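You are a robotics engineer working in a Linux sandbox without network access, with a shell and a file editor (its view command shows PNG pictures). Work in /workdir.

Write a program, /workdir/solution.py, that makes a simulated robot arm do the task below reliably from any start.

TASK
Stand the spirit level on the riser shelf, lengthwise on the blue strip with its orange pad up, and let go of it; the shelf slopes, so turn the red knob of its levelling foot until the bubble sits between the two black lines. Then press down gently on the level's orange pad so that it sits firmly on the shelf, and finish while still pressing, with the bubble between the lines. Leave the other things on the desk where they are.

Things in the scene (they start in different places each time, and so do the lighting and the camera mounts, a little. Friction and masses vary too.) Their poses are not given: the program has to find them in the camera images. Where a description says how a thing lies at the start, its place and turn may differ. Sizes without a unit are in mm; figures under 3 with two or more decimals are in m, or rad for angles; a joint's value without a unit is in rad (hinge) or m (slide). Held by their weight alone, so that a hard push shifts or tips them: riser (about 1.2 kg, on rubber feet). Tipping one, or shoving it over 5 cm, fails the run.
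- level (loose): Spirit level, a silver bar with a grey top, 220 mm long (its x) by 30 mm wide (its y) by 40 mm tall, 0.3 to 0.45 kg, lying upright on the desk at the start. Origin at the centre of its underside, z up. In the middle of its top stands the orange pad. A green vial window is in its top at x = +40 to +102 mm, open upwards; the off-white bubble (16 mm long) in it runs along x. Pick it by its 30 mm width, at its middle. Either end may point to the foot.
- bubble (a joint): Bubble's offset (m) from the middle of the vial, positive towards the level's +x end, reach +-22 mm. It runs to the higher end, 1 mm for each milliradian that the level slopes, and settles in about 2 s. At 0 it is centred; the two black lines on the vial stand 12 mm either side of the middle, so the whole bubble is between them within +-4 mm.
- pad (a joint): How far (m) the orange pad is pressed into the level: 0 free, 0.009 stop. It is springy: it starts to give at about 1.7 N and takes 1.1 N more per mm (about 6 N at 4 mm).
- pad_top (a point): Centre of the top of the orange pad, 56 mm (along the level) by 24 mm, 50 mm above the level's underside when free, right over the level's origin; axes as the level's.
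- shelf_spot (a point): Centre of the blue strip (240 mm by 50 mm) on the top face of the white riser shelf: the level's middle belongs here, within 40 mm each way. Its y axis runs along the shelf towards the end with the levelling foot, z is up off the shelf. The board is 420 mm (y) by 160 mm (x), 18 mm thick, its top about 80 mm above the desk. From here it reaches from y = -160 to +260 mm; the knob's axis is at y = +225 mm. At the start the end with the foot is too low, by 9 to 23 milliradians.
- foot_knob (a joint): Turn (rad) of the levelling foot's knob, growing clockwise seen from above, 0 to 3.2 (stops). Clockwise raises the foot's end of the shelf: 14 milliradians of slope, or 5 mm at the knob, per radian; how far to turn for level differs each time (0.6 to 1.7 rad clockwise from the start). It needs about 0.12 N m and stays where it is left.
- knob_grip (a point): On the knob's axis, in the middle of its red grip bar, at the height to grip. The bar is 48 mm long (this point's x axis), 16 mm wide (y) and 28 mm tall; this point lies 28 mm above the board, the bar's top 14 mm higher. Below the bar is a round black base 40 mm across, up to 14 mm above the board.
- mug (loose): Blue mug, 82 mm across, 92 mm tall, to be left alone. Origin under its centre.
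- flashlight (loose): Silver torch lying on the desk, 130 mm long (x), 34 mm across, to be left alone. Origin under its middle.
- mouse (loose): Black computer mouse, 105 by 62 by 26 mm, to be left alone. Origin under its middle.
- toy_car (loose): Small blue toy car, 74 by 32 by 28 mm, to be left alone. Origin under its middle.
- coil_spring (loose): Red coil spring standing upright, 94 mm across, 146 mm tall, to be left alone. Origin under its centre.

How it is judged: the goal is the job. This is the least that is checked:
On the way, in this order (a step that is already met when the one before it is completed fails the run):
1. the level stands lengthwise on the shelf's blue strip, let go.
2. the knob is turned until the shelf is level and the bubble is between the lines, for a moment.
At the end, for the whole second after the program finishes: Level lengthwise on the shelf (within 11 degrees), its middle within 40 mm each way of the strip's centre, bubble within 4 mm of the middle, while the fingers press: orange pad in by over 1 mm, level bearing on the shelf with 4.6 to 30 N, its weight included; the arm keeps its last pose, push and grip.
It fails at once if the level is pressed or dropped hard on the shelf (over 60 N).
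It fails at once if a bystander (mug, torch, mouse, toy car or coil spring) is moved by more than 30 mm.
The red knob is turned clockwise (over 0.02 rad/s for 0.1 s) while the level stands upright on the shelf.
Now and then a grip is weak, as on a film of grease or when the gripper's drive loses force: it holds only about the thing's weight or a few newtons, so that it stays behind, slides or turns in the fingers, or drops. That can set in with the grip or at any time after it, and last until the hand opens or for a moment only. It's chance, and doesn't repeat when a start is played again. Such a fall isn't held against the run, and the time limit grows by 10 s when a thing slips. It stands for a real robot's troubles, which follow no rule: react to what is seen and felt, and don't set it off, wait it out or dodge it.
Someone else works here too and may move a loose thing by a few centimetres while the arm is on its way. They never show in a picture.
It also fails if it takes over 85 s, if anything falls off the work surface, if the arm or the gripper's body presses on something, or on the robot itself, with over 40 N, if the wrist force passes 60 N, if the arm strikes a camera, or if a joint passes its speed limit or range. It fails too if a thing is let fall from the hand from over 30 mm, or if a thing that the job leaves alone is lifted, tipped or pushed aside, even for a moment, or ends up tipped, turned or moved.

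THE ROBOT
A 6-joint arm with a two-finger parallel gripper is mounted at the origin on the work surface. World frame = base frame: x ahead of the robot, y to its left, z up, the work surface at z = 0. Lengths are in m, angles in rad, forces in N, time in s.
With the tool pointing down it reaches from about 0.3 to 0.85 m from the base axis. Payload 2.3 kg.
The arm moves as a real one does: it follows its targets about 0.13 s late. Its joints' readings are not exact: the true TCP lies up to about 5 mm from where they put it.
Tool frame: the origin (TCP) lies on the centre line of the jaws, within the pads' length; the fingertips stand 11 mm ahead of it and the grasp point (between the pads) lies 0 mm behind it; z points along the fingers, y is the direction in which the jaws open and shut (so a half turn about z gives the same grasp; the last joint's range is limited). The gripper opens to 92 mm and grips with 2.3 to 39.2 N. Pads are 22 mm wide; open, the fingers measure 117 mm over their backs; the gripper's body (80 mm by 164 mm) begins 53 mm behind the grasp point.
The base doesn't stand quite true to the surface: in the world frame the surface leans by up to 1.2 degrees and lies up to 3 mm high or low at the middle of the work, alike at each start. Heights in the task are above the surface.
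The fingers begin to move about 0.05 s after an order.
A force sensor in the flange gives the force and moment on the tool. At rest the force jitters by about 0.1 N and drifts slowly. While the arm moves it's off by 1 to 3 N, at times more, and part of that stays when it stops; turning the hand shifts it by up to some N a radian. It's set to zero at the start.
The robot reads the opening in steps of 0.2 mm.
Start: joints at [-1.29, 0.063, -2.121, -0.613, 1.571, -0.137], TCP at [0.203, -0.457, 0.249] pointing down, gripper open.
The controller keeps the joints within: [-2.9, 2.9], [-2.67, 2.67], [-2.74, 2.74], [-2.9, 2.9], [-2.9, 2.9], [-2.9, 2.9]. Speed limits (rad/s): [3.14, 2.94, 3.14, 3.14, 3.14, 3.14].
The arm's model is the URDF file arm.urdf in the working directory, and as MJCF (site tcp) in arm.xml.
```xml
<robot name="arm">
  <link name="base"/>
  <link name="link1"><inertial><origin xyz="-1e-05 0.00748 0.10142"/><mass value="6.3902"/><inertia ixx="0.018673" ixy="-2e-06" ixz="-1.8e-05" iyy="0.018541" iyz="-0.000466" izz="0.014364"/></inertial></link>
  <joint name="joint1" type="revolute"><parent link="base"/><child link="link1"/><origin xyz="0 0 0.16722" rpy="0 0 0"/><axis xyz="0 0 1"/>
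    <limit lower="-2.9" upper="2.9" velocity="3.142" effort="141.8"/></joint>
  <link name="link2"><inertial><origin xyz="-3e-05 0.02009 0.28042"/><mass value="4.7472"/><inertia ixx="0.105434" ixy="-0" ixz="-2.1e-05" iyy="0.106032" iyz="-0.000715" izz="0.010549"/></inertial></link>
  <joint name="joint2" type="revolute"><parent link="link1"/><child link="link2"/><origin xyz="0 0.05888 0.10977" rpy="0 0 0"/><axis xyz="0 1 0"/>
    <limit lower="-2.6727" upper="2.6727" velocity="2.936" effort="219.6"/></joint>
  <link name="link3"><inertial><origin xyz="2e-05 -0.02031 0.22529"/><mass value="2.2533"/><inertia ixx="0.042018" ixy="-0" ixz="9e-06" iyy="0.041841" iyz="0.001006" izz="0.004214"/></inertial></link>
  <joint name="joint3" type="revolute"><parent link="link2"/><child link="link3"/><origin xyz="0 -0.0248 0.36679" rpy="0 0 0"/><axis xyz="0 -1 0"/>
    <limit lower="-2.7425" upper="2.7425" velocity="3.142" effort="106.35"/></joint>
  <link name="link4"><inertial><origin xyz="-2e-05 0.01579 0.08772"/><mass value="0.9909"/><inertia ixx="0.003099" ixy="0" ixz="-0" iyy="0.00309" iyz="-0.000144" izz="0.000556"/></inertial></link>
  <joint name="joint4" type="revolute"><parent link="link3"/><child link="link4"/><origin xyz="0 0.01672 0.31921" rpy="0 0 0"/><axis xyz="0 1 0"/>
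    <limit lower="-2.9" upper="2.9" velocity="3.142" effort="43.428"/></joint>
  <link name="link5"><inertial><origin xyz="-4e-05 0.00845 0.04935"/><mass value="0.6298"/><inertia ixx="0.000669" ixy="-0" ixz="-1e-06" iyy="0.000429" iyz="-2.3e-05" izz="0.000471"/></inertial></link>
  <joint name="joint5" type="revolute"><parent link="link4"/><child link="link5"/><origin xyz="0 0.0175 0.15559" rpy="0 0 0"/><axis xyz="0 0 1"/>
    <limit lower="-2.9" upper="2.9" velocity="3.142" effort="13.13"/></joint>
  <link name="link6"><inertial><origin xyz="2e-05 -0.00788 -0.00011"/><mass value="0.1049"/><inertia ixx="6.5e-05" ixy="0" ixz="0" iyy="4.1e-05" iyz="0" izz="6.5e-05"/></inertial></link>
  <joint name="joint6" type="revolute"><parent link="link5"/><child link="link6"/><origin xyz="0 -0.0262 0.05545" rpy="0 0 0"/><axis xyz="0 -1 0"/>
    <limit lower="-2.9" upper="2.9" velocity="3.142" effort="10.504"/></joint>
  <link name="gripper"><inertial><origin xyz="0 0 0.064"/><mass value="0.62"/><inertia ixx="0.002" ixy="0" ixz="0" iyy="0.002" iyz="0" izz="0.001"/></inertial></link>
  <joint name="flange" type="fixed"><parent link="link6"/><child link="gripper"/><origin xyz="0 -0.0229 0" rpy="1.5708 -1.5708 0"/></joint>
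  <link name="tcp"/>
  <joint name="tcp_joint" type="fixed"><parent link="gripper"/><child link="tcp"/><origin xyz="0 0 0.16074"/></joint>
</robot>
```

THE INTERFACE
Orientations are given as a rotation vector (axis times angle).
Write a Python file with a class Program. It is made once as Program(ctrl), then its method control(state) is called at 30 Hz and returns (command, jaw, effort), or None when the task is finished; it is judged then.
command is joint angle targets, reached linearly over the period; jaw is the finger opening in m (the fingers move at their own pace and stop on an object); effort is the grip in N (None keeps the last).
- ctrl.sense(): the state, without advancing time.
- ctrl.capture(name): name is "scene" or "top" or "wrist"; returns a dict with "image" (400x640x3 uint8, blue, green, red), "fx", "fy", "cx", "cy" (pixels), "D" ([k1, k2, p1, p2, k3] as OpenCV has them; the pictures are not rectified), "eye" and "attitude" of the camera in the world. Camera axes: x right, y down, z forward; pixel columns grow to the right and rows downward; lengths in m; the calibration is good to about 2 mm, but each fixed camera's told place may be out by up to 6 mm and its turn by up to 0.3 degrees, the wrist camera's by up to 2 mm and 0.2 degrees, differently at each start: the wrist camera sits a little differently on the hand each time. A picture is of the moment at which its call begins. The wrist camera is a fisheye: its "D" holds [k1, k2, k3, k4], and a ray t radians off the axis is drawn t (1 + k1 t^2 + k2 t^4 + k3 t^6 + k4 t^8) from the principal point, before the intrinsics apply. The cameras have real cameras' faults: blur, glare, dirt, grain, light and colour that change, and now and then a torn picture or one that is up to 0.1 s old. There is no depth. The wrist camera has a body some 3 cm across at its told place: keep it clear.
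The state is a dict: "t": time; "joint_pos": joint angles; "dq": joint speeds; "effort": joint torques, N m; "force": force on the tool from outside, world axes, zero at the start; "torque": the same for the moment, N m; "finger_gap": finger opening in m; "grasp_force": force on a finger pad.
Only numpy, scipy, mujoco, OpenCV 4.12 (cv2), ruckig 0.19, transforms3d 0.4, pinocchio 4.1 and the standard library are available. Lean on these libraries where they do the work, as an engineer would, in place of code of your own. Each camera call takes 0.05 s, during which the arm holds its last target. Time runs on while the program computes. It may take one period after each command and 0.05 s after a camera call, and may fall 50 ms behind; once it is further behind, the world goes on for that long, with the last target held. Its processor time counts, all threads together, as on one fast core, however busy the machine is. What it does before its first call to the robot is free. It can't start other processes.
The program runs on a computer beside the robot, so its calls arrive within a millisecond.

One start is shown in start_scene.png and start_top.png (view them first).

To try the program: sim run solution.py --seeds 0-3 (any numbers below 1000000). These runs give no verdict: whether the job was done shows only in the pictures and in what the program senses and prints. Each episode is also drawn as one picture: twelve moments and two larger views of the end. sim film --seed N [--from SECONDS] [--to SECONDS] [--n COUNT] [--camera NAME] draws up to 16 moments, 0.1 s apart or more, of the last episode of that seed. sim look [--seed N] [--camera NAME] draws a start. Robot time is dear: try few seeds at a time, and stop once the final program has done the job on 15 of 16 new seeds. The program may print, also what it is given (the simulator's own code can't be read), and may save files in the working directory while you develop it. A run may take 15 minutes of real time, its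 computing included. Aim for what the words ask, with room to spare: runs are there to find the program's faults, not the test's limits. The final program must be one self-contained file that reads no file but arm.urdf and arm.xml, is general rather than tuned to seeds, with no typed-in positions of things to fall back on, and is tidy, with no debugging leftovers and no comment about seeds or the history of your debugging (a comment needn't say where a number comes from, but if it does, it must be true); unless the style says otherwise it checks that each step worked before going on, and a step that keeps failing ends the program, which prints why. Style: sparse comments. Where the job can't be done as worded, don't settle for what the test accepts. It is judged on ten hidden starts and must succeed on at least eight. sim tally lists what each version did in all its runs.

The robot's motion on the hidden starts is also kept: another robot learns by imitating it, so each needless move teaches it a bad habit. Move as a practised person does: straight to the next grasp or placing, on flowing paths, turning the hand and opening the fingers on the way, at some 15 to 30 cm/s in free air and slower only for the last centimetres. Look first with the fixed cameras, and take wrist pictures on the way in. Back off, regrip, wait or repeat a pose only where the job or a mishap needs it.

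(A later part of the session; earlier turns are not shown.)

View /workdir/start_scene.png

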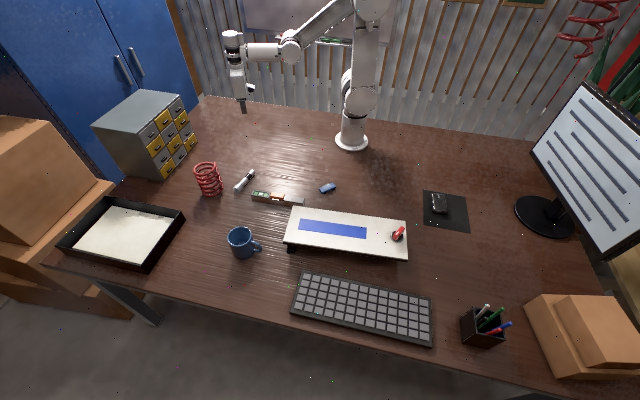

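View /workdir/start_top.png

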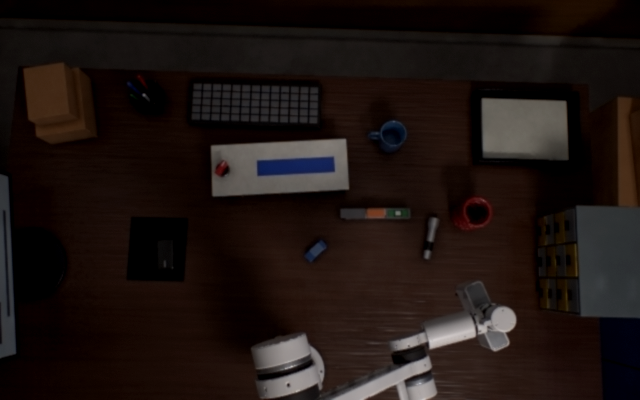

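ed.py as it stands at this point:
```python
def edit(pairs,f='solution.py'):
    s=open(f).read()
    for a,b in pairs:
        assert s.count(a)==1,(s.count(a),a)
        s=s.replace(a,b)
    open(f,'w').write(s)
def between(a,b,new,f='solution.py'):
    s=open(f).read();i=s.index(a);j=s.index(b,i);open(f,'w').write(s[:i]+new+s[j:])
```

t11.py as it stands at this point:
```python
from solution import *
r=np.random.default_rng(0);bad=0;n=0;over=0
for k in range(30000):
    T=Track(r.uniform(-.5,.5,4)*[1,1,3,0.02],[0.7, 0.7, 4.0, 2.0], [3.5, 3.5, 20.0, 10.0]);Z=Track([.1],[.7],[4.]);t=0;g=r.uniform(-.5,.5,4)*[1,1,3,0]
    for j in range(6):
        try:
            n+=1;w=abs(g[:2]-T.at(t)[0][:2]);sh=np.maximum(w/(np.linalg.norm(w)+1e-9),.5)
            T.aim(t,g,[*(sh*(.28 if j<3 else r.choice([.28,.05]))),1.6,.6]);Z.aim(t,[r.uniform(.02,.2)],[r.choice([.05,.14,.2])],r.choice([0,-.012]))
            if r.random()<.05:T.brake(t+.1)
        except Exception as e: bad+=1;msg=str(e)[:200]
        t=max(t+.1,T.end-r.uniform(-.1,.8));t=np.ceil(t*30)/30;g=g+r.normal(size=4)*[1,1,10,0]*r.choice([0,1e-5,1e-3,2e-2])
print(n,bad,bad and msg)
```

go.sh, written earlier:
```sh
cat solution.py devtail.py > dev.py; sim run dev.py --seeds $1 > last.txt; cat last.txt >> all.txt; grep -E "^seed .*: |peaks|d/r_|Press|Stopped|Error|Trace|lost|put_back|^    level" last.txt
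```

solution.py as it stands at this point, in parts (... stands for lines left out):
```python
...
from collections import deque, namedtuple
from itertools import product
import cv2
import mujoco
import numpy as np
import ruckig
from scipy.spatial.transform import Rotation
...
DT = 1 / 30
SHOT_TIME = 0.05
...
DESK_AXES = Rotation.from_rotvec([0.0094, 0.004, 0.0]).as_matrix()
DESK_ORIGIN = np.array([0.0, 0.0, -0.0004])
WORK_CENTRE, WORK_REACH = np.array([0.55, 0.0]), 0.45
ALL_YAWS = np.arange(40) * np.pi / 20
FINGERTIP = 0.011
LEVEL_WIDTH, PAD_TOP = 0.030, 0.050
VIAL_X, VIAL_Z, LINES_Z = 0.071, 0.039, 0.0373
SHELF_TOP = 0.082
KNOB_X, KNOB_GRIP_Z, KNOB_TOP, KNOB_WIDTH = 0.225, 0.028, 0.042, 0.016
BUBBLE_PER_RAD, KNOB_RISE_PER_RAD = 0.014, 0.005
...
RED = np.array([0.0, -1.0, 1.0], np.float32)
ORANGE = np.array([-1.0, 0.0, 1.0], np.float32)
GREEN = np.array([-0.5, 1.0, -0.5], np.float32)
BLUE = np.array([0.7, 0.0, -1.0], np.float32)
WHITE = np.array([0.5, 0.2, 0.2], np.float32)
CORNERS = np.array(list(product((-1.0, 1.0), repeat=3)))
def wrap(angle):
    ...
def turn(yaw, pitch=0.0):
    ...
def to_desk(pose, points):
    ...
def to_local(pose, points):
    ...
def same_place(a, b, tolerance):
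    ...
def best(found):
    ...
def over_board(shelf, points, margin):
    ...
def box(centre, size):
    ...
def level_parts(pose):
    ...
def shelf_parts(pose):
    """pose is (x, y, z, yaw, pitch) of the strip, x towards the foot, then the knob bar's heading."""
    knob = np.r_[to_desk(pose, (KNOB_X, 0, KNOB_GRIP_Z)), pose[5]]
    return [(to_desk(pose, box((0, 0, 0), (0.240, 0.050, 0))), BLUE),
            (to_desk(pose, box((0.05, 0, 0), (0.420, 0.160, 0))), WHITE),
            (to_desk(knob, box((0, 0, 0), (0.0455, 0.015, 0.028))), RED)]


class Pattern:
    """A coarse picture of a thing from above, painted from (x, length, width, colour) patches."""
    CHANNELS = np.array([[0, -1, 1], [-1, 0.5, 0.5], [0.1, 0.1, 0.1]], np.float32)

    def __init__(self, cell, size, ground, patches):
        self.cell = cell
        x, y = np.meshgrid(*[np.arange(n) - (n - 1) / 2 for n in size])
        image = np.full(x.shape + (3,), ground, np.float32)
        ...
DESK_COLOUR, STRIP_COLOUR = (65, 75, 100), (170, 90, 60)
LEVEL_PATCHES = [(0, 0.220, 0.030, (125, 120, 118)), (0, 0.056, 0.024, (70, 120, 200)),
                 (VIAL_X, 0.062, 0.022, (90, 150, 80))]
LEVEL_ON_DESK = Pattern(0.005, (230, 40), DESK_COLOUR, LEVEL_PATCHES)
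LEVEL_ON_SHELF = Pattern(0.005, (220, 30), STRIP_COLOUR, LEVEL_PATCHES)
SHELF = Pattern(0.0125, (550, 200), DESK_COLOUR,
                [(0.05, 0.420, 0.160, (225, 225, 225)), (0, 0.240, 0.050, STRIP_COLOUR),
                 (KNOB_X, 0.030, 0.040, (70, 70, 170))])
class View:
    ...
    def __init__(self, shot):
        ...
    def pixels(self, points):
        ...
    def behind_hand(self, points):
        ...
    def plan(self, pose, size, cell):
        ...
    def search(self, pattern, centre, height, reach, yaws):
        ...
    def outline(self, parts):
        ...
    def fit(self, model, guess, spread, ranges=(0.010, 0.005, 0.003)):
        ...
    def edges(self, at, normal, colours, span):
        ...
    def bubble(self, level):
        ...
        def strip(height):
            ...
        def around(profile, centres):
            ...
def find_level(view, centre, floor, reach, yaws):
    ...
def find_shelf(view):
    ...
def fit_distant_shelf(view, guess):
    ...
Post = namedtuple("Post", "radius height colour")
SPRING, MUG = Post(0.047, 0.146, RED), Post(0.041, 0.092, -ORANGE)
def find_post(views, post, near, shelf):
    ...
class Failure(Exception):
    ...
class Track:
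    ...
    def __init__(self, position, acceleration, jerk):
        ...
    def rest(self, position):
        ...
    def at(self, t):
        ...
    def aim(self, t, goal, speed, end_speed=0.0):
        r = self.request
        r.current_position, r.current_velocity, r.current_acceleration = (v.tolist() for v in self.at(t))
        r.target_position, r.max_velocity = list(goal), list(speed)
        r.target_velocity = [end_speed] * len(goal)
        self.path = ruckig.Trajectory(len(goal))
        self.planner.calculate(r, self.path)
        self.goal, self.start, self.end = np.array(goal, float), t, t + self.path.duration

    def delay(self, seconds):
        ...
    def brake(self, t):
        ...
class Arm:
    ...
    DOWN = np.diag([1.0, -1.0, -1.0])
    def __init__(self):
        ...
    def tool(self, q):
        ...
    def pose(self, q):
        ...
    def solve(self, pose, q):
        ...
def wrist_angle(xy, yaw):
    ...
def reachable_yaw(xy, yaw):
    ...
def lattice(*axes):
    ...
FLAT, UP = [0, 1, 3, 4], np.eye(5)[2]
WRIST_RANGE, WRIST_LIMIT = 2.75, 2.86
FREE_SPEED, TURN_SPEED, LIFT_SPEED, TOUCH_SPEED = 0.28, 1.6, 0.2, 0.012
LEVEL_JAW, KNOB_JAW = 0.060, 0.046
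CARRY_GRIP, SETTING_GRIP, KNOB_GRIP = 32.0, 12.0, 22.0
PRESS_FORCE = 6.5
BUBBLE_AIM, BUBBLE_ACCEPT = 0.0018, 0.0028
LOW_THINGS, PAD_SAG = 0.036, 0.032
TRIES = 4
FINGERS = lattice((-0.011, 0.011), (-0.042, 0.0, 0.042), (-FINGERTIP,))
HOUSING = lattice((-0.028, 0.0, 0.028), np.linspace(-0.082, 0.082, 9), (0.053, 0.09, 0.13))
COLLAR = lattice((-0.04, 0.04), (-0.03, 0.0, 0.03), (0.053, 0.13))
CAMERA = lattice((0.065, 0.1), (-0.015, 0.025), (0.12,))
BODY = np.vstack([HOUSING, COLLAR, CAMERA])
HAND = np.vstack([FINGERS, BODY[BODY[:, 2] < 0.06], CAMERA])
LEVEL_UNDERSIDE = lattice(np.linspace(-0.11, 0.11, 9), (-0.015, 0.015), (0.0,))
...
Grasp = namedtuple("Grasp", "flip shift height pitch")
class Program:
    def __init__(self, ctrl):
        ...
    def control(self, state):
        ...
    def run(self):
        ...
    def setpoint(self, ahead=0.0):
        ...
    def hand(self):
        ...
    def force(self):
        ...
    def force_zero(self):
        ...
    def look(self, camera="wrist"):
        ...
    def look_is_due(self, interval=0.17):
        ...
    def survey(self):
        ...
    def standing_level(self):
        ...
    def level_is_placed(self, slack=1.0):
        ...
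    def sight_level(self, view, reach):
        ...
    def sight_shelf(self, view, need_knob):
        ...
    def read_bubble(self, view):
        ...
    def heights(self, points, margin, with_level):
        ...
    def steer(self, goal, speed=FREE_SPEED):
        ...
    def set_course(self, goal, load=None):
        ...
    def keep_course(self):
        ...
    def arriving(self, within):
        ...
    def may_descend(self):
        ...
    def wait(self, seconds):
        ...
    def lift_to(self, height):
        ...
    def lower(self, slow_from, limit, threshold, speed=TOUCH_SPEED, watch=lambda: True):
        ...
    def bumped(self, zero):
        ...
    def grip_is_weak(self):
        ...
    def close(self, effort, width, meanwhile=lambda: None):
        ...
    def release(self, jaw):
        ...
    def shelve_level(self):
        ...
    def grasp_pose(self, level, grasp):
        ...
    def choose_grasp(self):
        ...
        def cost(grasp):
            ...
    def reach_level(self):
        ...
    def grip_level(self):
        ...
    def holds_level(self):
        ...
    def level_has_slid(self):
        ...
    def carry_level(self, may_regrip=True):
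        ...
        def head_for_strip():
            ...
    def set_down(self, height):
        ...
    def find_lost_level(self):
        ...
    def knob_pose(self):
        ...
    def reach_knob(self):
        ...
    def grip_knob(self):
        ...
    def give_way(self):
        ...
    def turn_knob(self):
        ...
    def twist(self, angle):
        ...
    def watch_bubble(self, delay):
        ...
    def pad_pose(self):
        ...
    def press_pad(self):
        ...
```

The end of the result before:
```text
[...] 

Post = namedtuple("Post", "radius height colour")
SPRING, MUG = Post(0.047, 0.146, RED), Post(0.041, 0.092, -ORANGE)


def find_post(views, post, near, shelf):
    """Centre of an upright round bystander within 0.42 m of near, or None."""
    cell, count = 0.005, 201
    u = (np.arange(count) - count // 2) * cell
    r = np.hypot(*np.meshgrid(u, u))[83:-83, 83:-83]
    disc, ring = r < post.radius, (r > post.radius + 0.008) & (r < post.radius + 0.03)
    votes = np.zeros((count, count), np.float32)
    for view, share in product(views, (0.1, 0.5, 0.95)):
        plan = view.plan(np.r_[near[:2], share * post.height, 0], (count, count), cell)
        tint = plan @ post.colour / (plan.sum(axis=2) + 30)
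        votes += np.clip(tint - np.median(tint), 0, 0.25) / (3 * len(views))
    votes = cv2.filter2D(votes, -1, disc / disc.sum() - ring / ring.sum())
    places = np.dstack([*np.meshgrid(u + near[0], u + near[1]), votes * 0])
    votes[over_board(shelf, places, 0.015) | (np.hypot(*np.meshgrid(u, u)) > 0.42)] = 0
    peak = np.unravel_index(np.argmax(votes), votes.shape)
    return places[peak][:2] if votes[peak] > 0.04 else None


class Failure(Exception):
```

```bash
cd /workdir; cat > t12.py <<'E'
from solution import *
import sys
def fuzz(N,show):
  r=np.random.default_rng(0);bad=0;big=0
  for k in range(N):
    T=Track(r.uniform(-.5,.5,4)*[1,1,3,0.02],[0.7, 0.7, 4.0, 2.0], [3.5, 3.5, 20.0, 10.0]);t=0;g=r.uniform(-.5,.5,4)*[1,1,3,0]
    for j in range(6):
        s=T.at(t);w=abs(g[:2]-s[0][:2]);sh=np.maximum(w/(np.linalg.norm(w)+1e-9),.5)
        try:
            T.aim(t,g,[*(sh*(.28 if j<3 else r.choice([.28,.05]))),1.6,.6]);br=r.random()<.05
            if br:T.brake(t+.1)
            P=np.array([T.at(u)[0] for u in np.linspace(T.start,T.end+.1,8)]);ok=np.isfinite(P).all() and abs(P[-1]-T.goal).max()<1e-6 and (br or abs(P[0]-s[0]).max()<1e-6) and T.end-T.start<40;e=None
        except Exception as x: ok=False;e=x
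        if not ok:
            bad+=1
            if bad<show:print(j,br,e,'d',g-s[0],'v',s[1],'a',s[2],T.end-T.start)
            break
        t=max(t+.1,T.end-r.uniform(-.1,.8));t=np.ceil(t*30)/30;g=g+r.normal(size=4)*[1,1,10,0]*r.choice([0,1e-5,1e-3,2e-2])
  print('bad',bad)
fuzz(20000,8)
E
python t12.py
```

```text
4 False 
[ruckig] error in step 2 in dof: 1 for t sync: 0.000000 input: 
inp.synchronization = Synchronization.Phase
inp.current_position = [0.1000642029756603, -0.3147039853798604, -0.1135519211529208, -3.599890025830776e-20]
inp.current_velocity = [3.469446951953614e-18, 1.911283900549691e-17, 4.315446846919872e-17, 0]
inp.current_acceleration = [0, -2.074729277268261e-15, 2.220446049250313e-16, 0]
inp.target_position = [0.1000642029756603, -0.3147039853798604, -0.1135519211529208, 0]
inp.target_velocity = [0, 0, 0, 0]
inp.target_acceleration = [0, 0, 0, 0]
inp.max_velocity = [0.025, 0.025, 1.6, 0.6]
inp.max_acceleration = [0.7, 0.7, 4, 2]
inp.max_jerk = [3.5, 3.5, 20, 10]
inp.max_position = [inf, inf, inf, inf]
inp.min_position = [-inf, -inf, -inf, -inf]
 d [0.00000000e+00 0.00000000e+00 0.00000000e+00 3.59989003e-20] v [3.46944695e-18 1.91128390e-17 4.31544685e-17 0.00000000e+00] a [ 0.00000000e+00 -2.07472928e-15  2.22044605e-16  0.00000000e+00] 0.22648288521607807
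3 False 
[ruckig] error in step 2 in dof: 2 for t sync: 0.000000 input: 
inp.synchronization = Synchronization.Phase
inp.current_position = [-0.1431798861441372, -0.07011134406462442, 0.4487634800110307, -3.159036261815218e-20]
inp.current_velocity = [3.903127820947816e-18, 6.505213034913027e-19, 2.556358732210603e-16, -1.084202172485504e-19]
inp.current_acceleration = [0, 0, -6.661338147750939e-16, 0]
inp.target_position = [-0.1431798861441371, -0.07011134406462441, 0.4487634800110306, 0]
inp.target_velocity = [0, 0, 0, 0]
inp.target_acceleration = [0, 0, 0, 0]
inp.max_velocity = [0.025, 0.025, 1.6, 0.6]
inp.max_acceleration = [0.7, 0.7, 4, 2]
inp.max_jerk = [3.5, 3.5, 20, 10]
inp.max_position = [inf, inf, inf, inf]
inp.min_position = [-inf, -inf, -inf, -inf]
 d [ 2.77555756e-17  1.38777878e-17 -1.11022302e-16  3.15903626e-20] v [ 3.90312782e-18  6.50521303e-19  2.55635873e-16 -1.08420217e-19] a [ 0.00000000e+00  0.00000000e+00 -6.66133815e-16  0.00000000e+00] 0.35459387446029944
4 False 
[ruckig] error in step 2 in dof: 1 for t sync: 0.000000 input: 
inp.synchronization = Synchronization.Phase
inp.current_position = [0.4778974535610555, 0.08934139945120501, 0.1455067585710391, -1.195081325234253e-19]
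inp.current_velocity = [2.231498409129574e-17, 3.094117193654573e-16, 2.775557561562891e-17, -2.168404344971009e-19]
inp.current_acceleration = [-5.551115123125783e-17, -5.551115123125783e-17, 0, 0]
inp.target_position = [0.4778974535610555, 0.08934139945120495, 0.1455067585710391, 0]
inp.target_velocity = [0, 0, 0, 0]
inp.target_acceleration = [0, 0, 0, 0]
inp.max_velocity = [0.14, 0.14, 1.6, 0.6]
inp.max_acceleration = [0.7, 0.7, 4, 2]
inp.max_jerk = [3.5, 3.5, 20, 10]
inp.max_position = [inf, inf, inf, inf]
inp.min_position = [-inf, -inf, -inf, -inf]
 d [ 0.00000000e+00 -5.55111512e-17  0.00000000e+00  1.19508133e-19] v [ 2.23149841e-17  3.09411719e-16  2.77555756e-17 -2.16840434e-19] a [-5.55111512e-17 -5.55111512e-17  0.00000000e+00  0.00000000e+00] 0.41553268282001854
3 False 
[ruckig] error in step 2 in dof: 2 for t sync: 0.000000 input: 
inp.synchronization = Synchronization.Phase
inp.current_position = [-0.3359784072109208, 0.07347666810391902, 0.8942098347530314, 1.625856199665877e-20]
inp.current_velocity = [-1.734723475976807e-18, 0, 3.407310177696476e-17, 5.421010862427522e-20]
inp.current_acceleration = [0, 0, -2.220446049250313e-16, 0]
inp.target_position = [-0.3359784072109207, 0.07347666810391902, 0.8942098347530314, 0]
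inp.target_velocity = [0, 0, 0, 0]
inp.target_acceleration = [0, 0, 0, 0]
inp.max_velocity = [0.14, 0.14, 1.6, 0.6]
inp.max_acceleration = [0.7, 0.7, 4, 2]
inp.max_jerk = [3.5, 3.5, 20, 10]
inp.max_position = [inf, inf, inf, inf]
inp.min_position = [-inf, -inf, -inf, -inf]
 d [ 5.55111512e-17  0.00000000e+00  0.00000000e+00 -1.62585620e-20] v [-1.73472348e-18  0.00000000e+00  3.40731018e-17  5.42101086e-20] a [ 0.00000000e+00  0.00000000e+00 -2.22044605e-16  0.00000000e+00] 0.3659516084660954
4 False 
[ruckig] error in step 2 in dof: 2 for t sync: 0.000000 input: 
inp.synchronization = Synchronization.Phase
inp.current_position = [0.481856653314235, 0.0500618299306728, -0.6913926013606082, 4.743384504624082e-20]
inp.current_velocity = [-1.103260865830849e-17, -4.336808689942018e-19, 1.718977305609532e-16, 0]
inp.current_acceleration = [-6.938893903907228e-17, 0, -7.486188318556186e-14, 0]
inp.target_position = [0.481856653314235, 0.0500618299306728, -0.6913926013606083, 0]
inp.target_velocity = [0, 0, 0, 0]
inp.target_acceleration = [0, 0, 0, 0]
inp.max_velocity = [0.025, 0.025, 1.6, 0.6]
inp.max_acceleration = [0.7, 0.7, 4, 2]
inp.max_jerk = [3.5, 3.5, 20, 10]
inp.max_position = [inf, inf, inf, inf]
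inp.min_position = [-inf, -inf, -inf, -inf]
 d [ 0.00000000e+00  0.00000000e+00 -1.11022302e-16 -4.74338450e-20] v [-1.10326087e-17 -4.33680869e-19  1.71897731e-16  0.00000000e+00] a [-6.93889390e-17  0.00000000e+00 -7.48618832e-14  0.00000000e+00] 0.1096854830018712
5 False 
[ruckig] error in step 2 in dof: 2 for t sync: 0.000000 input: 
inp.synchronization = Synchronization.Phase
inp.current_position = [0.01823239708675831, -0.4507308357922134, -0.7643213671781224, -2.541098841762901e-20]
inp.current_velocity = [2.168404344970516e-19, 1.999335249733225e-18, 8.971107030705416e-12, 0]
inp.current_acceleration = [0, 6.938893903907228e-18, -9.193368242804886e-11, 0]
inp.target_position = [0.01823239708675831, -0.4507308357922134, -0.7643213671794372, 0]
inp.target_velocity = [0, 0, 0, 0]
inp.target_acceleration = [0, 0, 0, 0]
inp.max_velocity = [0.14, 0.14, 1.6, 0.6]
inp.max_acceleration = [0.7, 0.7, 4, 2]
inp.max_jerk = [3.5, 3.5, 20, 10]
inp.max_position = [inf, inf, inf, inf]
inp.min_position = [-inf, -inf, -inf, -inf]
 d [ 0.00000000e+00  0.00000000e+00 -1.31483713e-12  2.54109884e-20] v [2.16840434e-19 1.99933525e-18 8.97110703e-12 0.00000000e+00] a [ 0.00000000e+00  6.93889390e-18 -9.19336824e-11  0.00000000e+00] 0.06580254405426134
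1 False 
[ruckig] error in step 2 in dof: 2 for t sync: 0.000000 input: 
inp.synchronization = Synchronization.Phase
inp.current_position = [0.08718160105228433, -0.002823656814958123, 0.7046228071791104, 4.074228476293185e-19]
inp.current_velocity = [0, -2.775557561562891e-17, 7.771561172376096e-16, 0]
inp.current_acceleration = [0, 0, 0, 0]
inp.target_position = [0.08718160105228434, -0.002823656814958109, 0.70462280717911, 0]
inp.target_velocity = [0, 0, 0, 0]
inp.target_acceleration = [0, 0, 0, 0]
inp.max_velocity = [0.14, 0.14, 1.6, 0.6]
inp.max_acceleration = [0.7, 0.7, 4, 2]
inp.max_jerk = [3.5, 3.5, 20, 10]
inp.max_position = [inf, inf, inf, inf]
inp.min_position = [-inf, -inf, -inf, -inf]
 d [ 1.38777878e-17  1.38777878e-17 -4.44089210e-16 -4.07422848e-19] v [ 0.00000000e+00 -2.77555756e-17  7.77156117e-16  0.00000000e+00] a [0. 0. 0. 0.] 1.6981992365279353
bad 45
```

```bash
cd /workdir; python - <<'E'
from ed import *
edit([("""        r.current_position, r.current_velocity, r.current_acceleration = (v.tolist() for v in self.at(t))
        r.target_position, r.max_velocity = list(goal), list(speed)
""","""        # Rounded, as Ruckig can fail on moves that are mere floating-point residue.
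        r.current_position, r.current_velocity, r.current_acceleration, r.target_position = (
            np.round(values, 7).tolist() for values in (*self.at(t), goal))
        r.max_velocity = list(speed)
"""),
("""patches.\"\"\"
    CHANNELS""","""patches; size in mm.\"\"\"
    CHANNELS""")])
E
sed -i 's/fuzz(20000,8)/fuzz(60000,4)/' t12.py; python t12.py | cut -c1-220; python t11.py
```

```text
bad 0
180000 0 0
```

```bash
cd /workdir; sim run solution.py --seeds 1000-1007 | grep -v "printed:"
```

```text
seed 1000: ran (17.41 s, 0.26 s of it while the program computed)
  peaks (forces smoothed over 0.04 s; joint_speed as a share of its limit): {'wrist_N': 8.02, 'joint_speed': 0.75}; upsets: ['level was moved 30 mm at 1.3 s']
    Pressing with 6.0 N, bubble at -0.2 mm
seed 1001: ran (19.52 s, 1.26 s of it while the program computed)
  peaks (forces smoothed over 0.04 s; joint_speed as a share of its limit): {'wrist_N': 7.59, 'joint_speed': 0.7}; upsets: ['level was moved 31 mm at 2.2 s']
    Pressing with 6.5 N, bubble at -0.2 mm
seed 1002: ran (17.4 s, 0.3 s of it while the program computed)
  peaks (forces smoothed over 0.04 s; joint_speed as a share of its limit): {'wrist_N': 8.79, 'joint_speed': 0.71}
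    Pressing with 6.0 N, bubble at +0.8 mm
seed 1003: ran (17.92 s, 0.29 s of it while the program computed)
  peaks (forces smoothed over 0.04 s; joint_speed as a share of its limit): {'wrist_N': 7.86, 'joint_speed': 0.7}; upsets: ['level was moved 34 mm at 1.3 s']
    Pressing with 6.2 N, bubble at -0.2 mm
seed 1004: ran (17.32 s, 0.28 s of it while the program computed)
  peaks (forces smoothed over 0.04 s; joint_speed as a share of its limit): {'wrist_N': 7.72, 'joint_speed': 0.69}; upsets: ['level was moved 32 mm at 1.4 s']
    Pressing with 6.3 N, bubble at +0.2 mm
seed 1005: ran (17.38 s, 0.28 s of it while the program computed)
  peaks (forces smoothed over 0.04 s; joint_speed as a share of its limit): {'wrist_N': 9.35, 'joint_speed': 0.7}
    Pressing with 7.1 N, bubble at +0.0 mm
seed 1006: ran (18.04 s, 0.28 s of it while the program computed)
  peaks (forces smoothed over 0.04 s; joint_speed as a share of its limit): {'wrist_N': 8.5, 'joint_speed': 0.73}; upsets: ['level was moved 27 mm at 1.4 s']
    Pressing with 6.2 N, bubble at +0.5 mm
seed 1007: ran (18.36 s, 0.33 s of it while the program computed)
  peaks (forces smoothed over 0.04 s; joint_speed as a share of its limit): {'wrist_N': 9.46, 'joint_speed': 0.71}; upsets: ['level was moved 19 mm at 1.7 s']
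    Pressing with 6.6 N, bubble at -0.5 mm
seed 1000 drawn, picture: /workdir/pics/film_49_1000.png
seed 1001 drawn, picture: /workdir/pics/film_49_1001.png
seed 1002 drawn, picture: /workdir/pics/film_49_1002.png
seed 1003 drawn, picture: /workdir/pics/film_49_1003.png
seed 1004 drawn, picture: /workdir/pics/film_49_1004.png
seed 1005 drawn, picture: /workdir/pics/film_49_1005.png
seed 1006 drawn, picture: /workdir/pics/film_49_1006.png
seed 1007 drawn, picture: /workdir/pics/film_49_1007.png
8 run
```

```bash
cd /workdir; sim run solution.py --seeds 1008-1015 | grep -vE "printed:|drawn"; python - <<'E'
import cv2,glob,numpy as np
f=[glob.glob(f'pics/film_*_{s}.png')[-1] for s in range(1000,1016)];im=[]
for s,p in zip(range(1000,1016),f):
    a=cv2.imread(p);w=cv2.resize(a[840:970,150:410],None,fx=1.9,fy=1.9,interpolation=cv2.INTER_CUBIC);t=cv2.resize(a[780:1010,690:1150],(w.shape[1],w.shape[0]))
    cv2.putText(w,str(s),(5,20),0,.7,(0,0,255),2);im.append(np.vstack([w,t]))
cv2.imwrite('m.png',np.vstack([np.hstack(im[i:i+4]) for i in range(0,16,4)]))
E
```

View /workdir/m.png

```text
seed 1008: ran (18.44 s, 0.47 s of it while the program computed)
  peaks (forces smoothed over 0.04 s; joint_speed as a share of its limit): {'wrist_N': 8.88, 'joint_speed': 0.71}; upsets: ['level was moved 19 mm at 1.4 s']
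    Pressing with 5.9 N, bubble at +0.8 mm
seed 1009: ran (18.65 s, 0.22 s of it while the program computed)
  peaks (forces smoothed over 0.04 s; joint_speed as a share of its limit): {'wrist_N': 6.91, 'joint_speed': 0.68}; upsets: ['level was moved 32 mm at 1.8 s']
    Pressing with 7.3 N, bubble at +1.5 mm
seed 1010: ran (17.97 s, 0.25 s of it while the program computed)
  peaks (forces smoothed over 0.04 s; joint_speed as a share of its limit): {'wrist_N': 9.58, 'joint_speed': 0.78}
    Pressing with 6.1 N, bubble at +0.0 mm
seed 1011: ran (17.19 s, 0.26 s of it while the program computed)
  peaks (forces smoothed over 0.04 s; joint_speed as a share of its limit): {'wrist_N': 8.1, 'joint_speed': 0.75}; upsets: ['level was moved 32 mm at 1.9 s']
    Pressing with 6.1 N, bubble at +0.8 mm
seed 1012: ran (18.37 s, 0.25 s of it while the program computed)
  peaks (forces smoothed over 0.04 s; joint_speed as a share of its limit): {'wrist_N': 8.74, 'joint_speed': 0.7}
    Pressing with 6.6 N, bubble at +0.5 mm
seed 1013: ran (17.28 s, 0.23 s of it while the program computed)
  peaks (forces smoothed over 0.04 s; joint_speed as a share of its limit): {'wrist_N': 9.25, 'joint_speed': 0.76}; upsets: ['level was moved 30 mm at 1.4 s']
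    Pressing with 6.2 N, bubble at +0.2 mm
seed 1014: ran (18.26 s, 0.42 s of it while the program computed)
  peaks (forces smoothed over 0.04 s; joint_speed as a share of its limit): {'wrist_N': 7.16, 'joint_speed': 0.69}
    Pressing with 6.2 N, bubble at +0.8 mm
seed 1015: ran (17.24 s, 0.26 s of it while the program computed)
  peaks (forces smoothed over 0.04 s; joint_speed as a share of its limit): {'wrist_N': 7.59, 'joint_speed': 0.71}; upsets: ['level was moved 29 mm at 1.6 s']
    Pressing with 6.6 N, bubble at +0.0 mm
8 run
```

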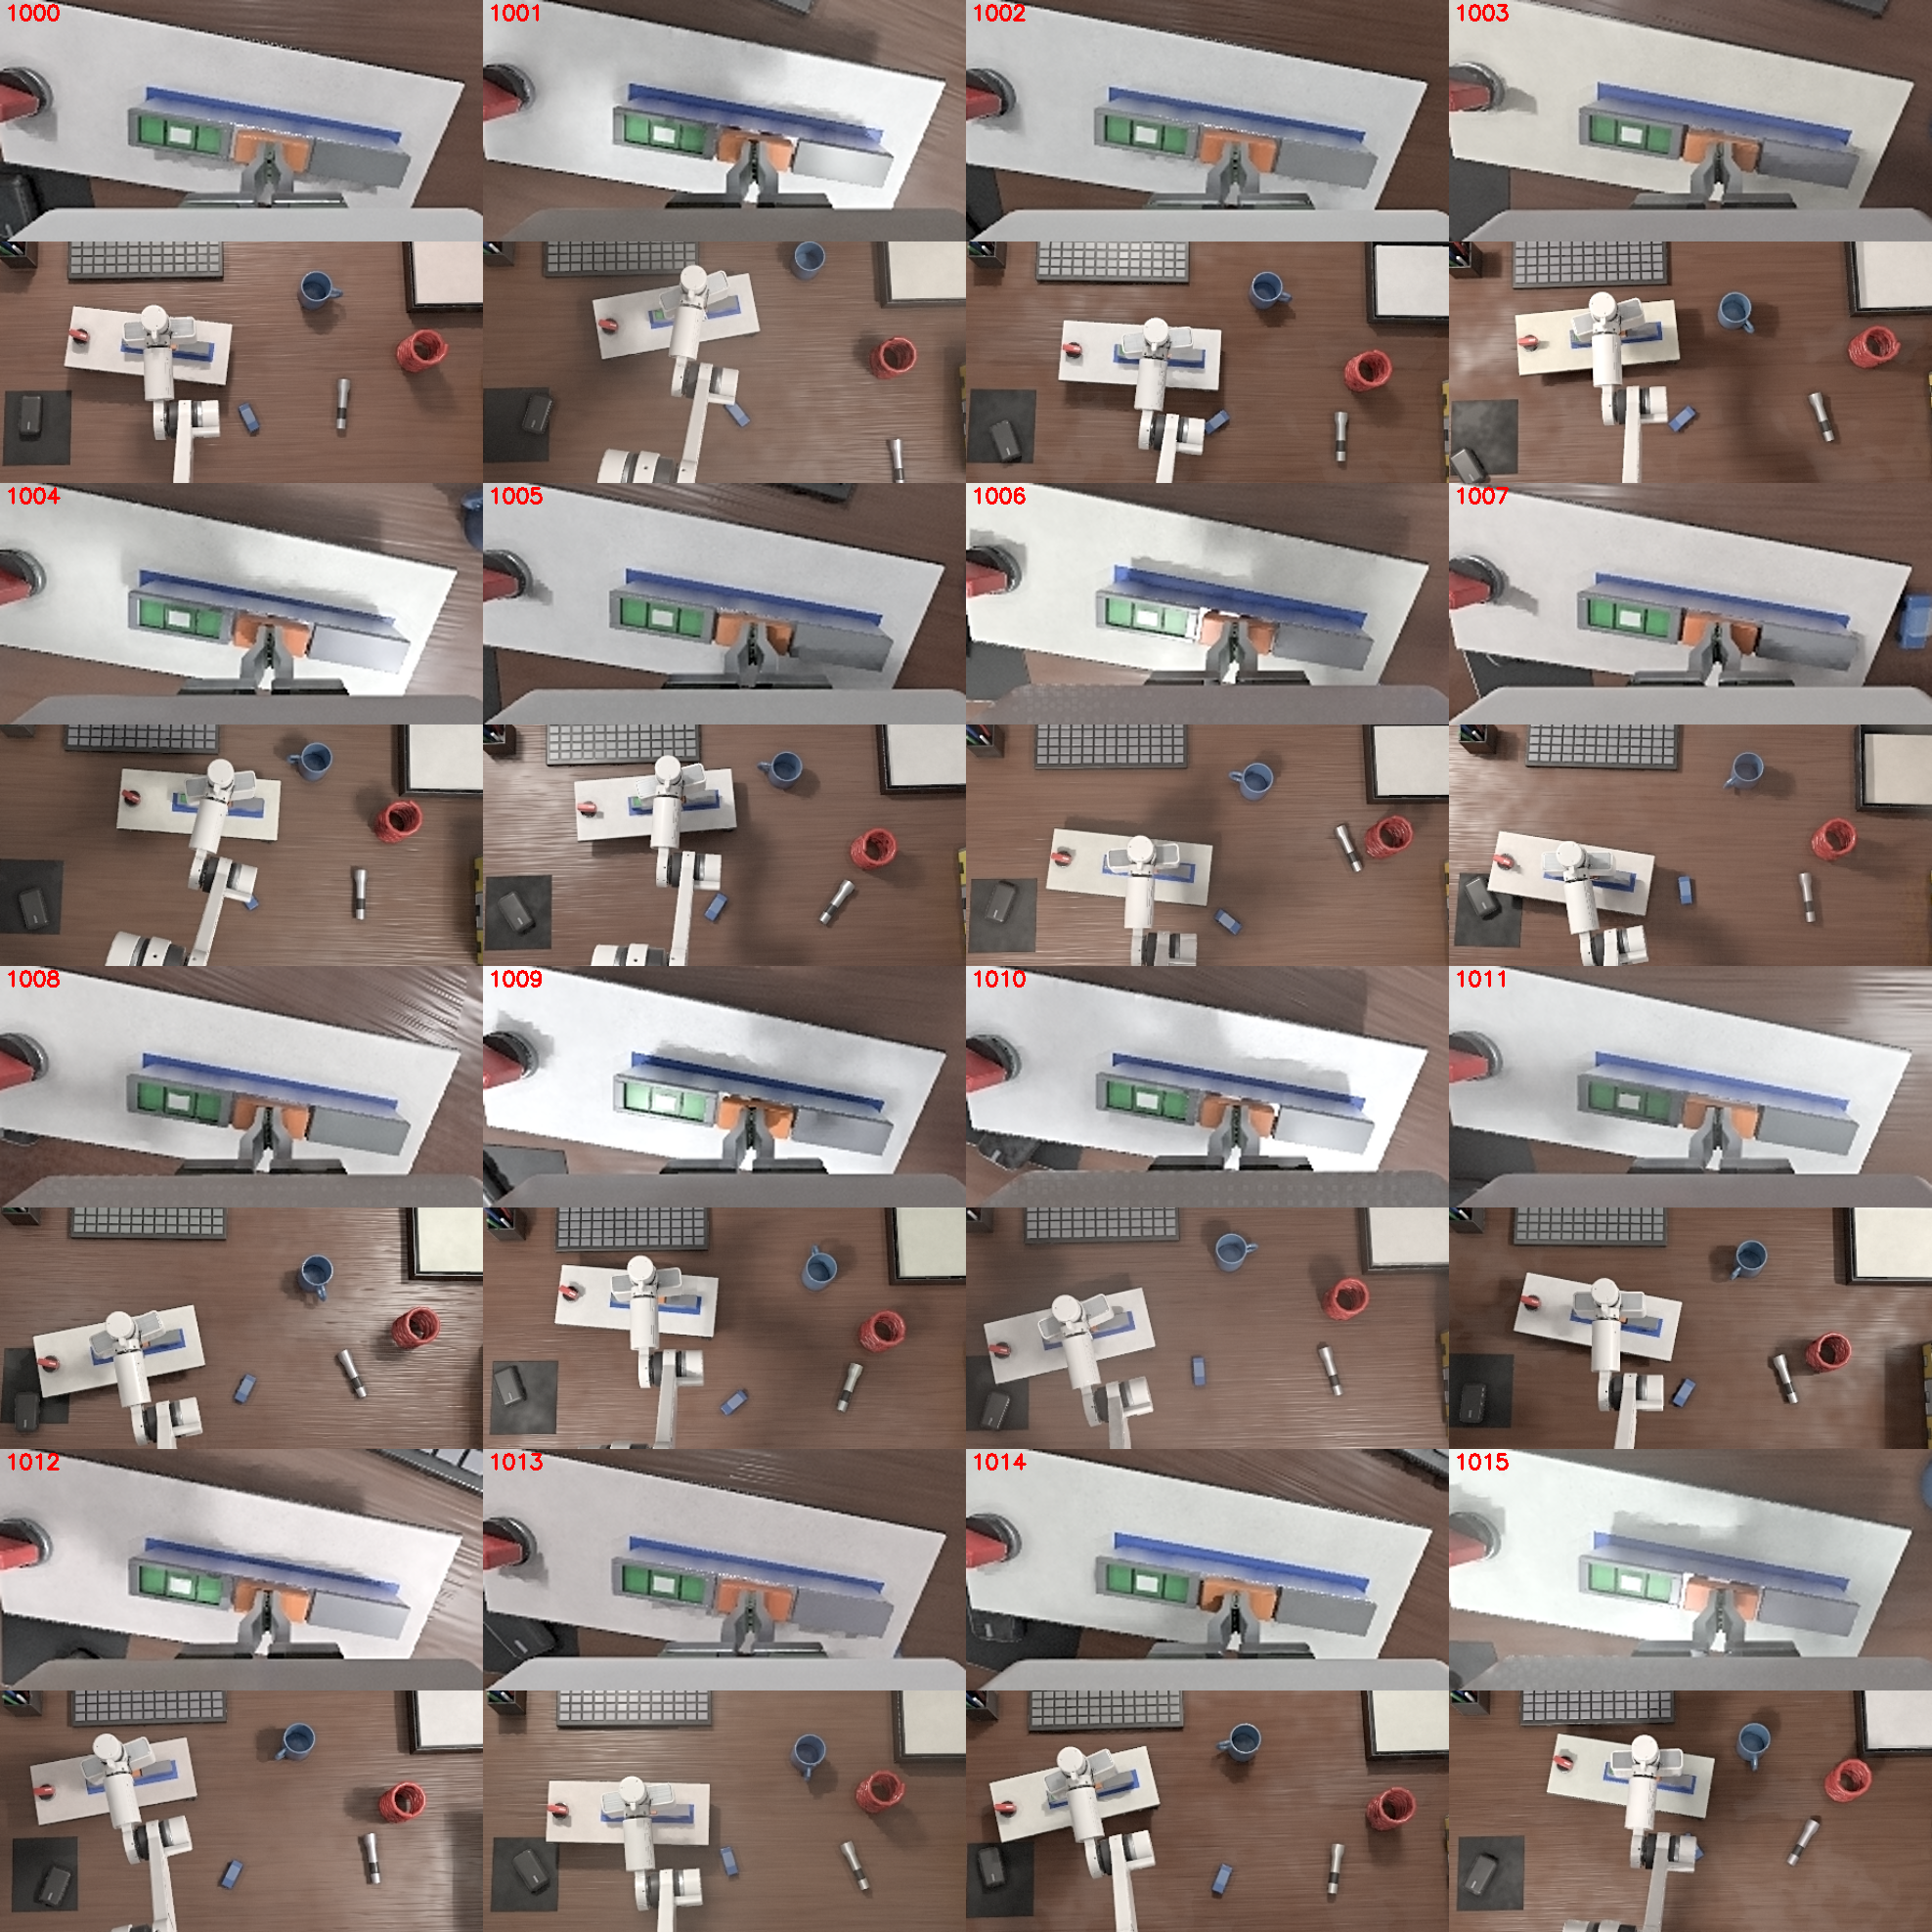

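```bash
cd /workdir; sim tally | cut -c1-200 | tail -40; grep -n "#" solution.py; grep -n -iE "seed|pickle|open\(" solution.py; wc -l solution.py; mkdir -p dev; mv d t[0-9]*.py inj* part?.py probe*.py old.py dev.py devtail.py ed.py show.py plot.py go.sh *.txt m*.png p.png dev/; rm -rf __pycache__; ls
```

```text
versions 1-5: 23 runs
version 6, inj_31.py: 1 runs, on seeds 31; peak wrist force 5 N, highest fall 71 mm, largest shift of a thing to be left alone 13 mm
version 7, inj_30.py: 1 runs, on seeds 30; peak wrist force 6 N, highest fall 0 mm, largest shift of a thing to be left alone 0 mm
version 8, inj_32.py: 1 runs, on seeds 32; peak wrist force 11 N, highest fall 0 mm, largest shift of a thing to be left alone 0 mm
version 9, inj_33.py: 1 runs, on seeds 33; peak wrist force 9 N, highest fall 0 mm, largest shift of a thing to be left alone 0 mm
version 10, inj_36.py: 1 runs, on seeds 36; peak wrist force 23 N, highest fall 1 mm, largest shift of a thing to be left alone 0 mm
version 11, inj_34.py: 1 runs, on seeds 34; peak wrist force 11 N, highest fall 0 mm, largest shift of a thing to be left alone 0 mm
version 12, inj_35.py: 1 runs, on seeds 35; peak wrist force 39 N, highest fall 9 mm, largest shift of a thing to be left alone 0 mm
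version 13, inj_37.py: 1 runs, on seeds 37; peak wrist force 25 N, highest fall 0 mm, largest shift of a thing to be left alone 0 mm
version 14, dev.py: 8 runs, on seeds 40-47; peak wrist force 10 N, highest fall 0 mm, largest shift of a thing to be left alone 0 mm
version 15, inj_50.py: 1 runs, on seeds 50; peak wrist force 8 N, highest fall 0 mm, largest shift of a thing to be left alone 0 mm
version 16, inj_51.py: 1 runs, on seeds 51; peak wrist force 8 N, highest fall 9 mm, largest shift of a thing to be left alone 0 mm
version 17, solution.py as it stands: 16 runs, on seeds 1000-1015; peak wrist force 10 N, highest fall 0 mm, largest shift of a thing to be left alone 0 mm
20:# The desk's plane in the base frame, measured by touch.
33:# Weights on blue, green and red under which a part stands out from what surrounds it.
153:        # Faint grain keeps blank areas from correlating with anything.
242:        # The bubble is known by its four edges, which a sheen on the vial doesn't have.
324:        # Rounded, as Ruckig can fail on moves that are mere floating-point residue.
405:# flip: half turn of the hand against the level; shift: along the level; height: above its underside.
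452:    # Sensing
468:        # The arm holds its target during the shot, so that target is set half a shot ahead.
529:    # Moving
550:        # A tilted hand needs more of the wrist joints for the same turn.
650:    # Step 1: the level goes on the shelf
705:            # A late wrist picture misplaces the level, so it takes two that agree to go down.
782:        # A light grip lets the level settle flat and limits the force under it.
819:    # Step 2: the knob levels the shelf
895:                # The level's vial end points to the foot, so a clockwise turn raises the reading.
898:                # A vial that can't be read from here is still checked from above the pad.
944:    # Step 3: pressing the pad
948:        # With the hand nearly across the level, the camera sees the vial past the hand's body.
972:        # The arm's lag carries the pad about 1.5 N further in.
979 solution.py
arm.urdf
arm.xml
dev
pics
solution.py
start_scene.png
start_top.png
mv: cannot stat 'inj_30.txt': No such file or directory
mv: cannot stat 'inj_31.txt': No such file or directory
mv: cannot stat 'inj_32.txt': No such file or directory
mv: cannot stat 'inj_33.txt': No such file or directory
mv: cannot stat 'inj_34.txt': No such file or directory
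mv: cannot stat 'inj_35.txt': No such file or directory
mv: cannot stat 'inj_36.txt': No such file or directory
mv: cannot stat 'inj_37.txt': No such file or directory
mv: cannot stat 'inj_50.txt': No such file or directory
mv: cannot stat 'inj_51.txt': No such file or directory
```

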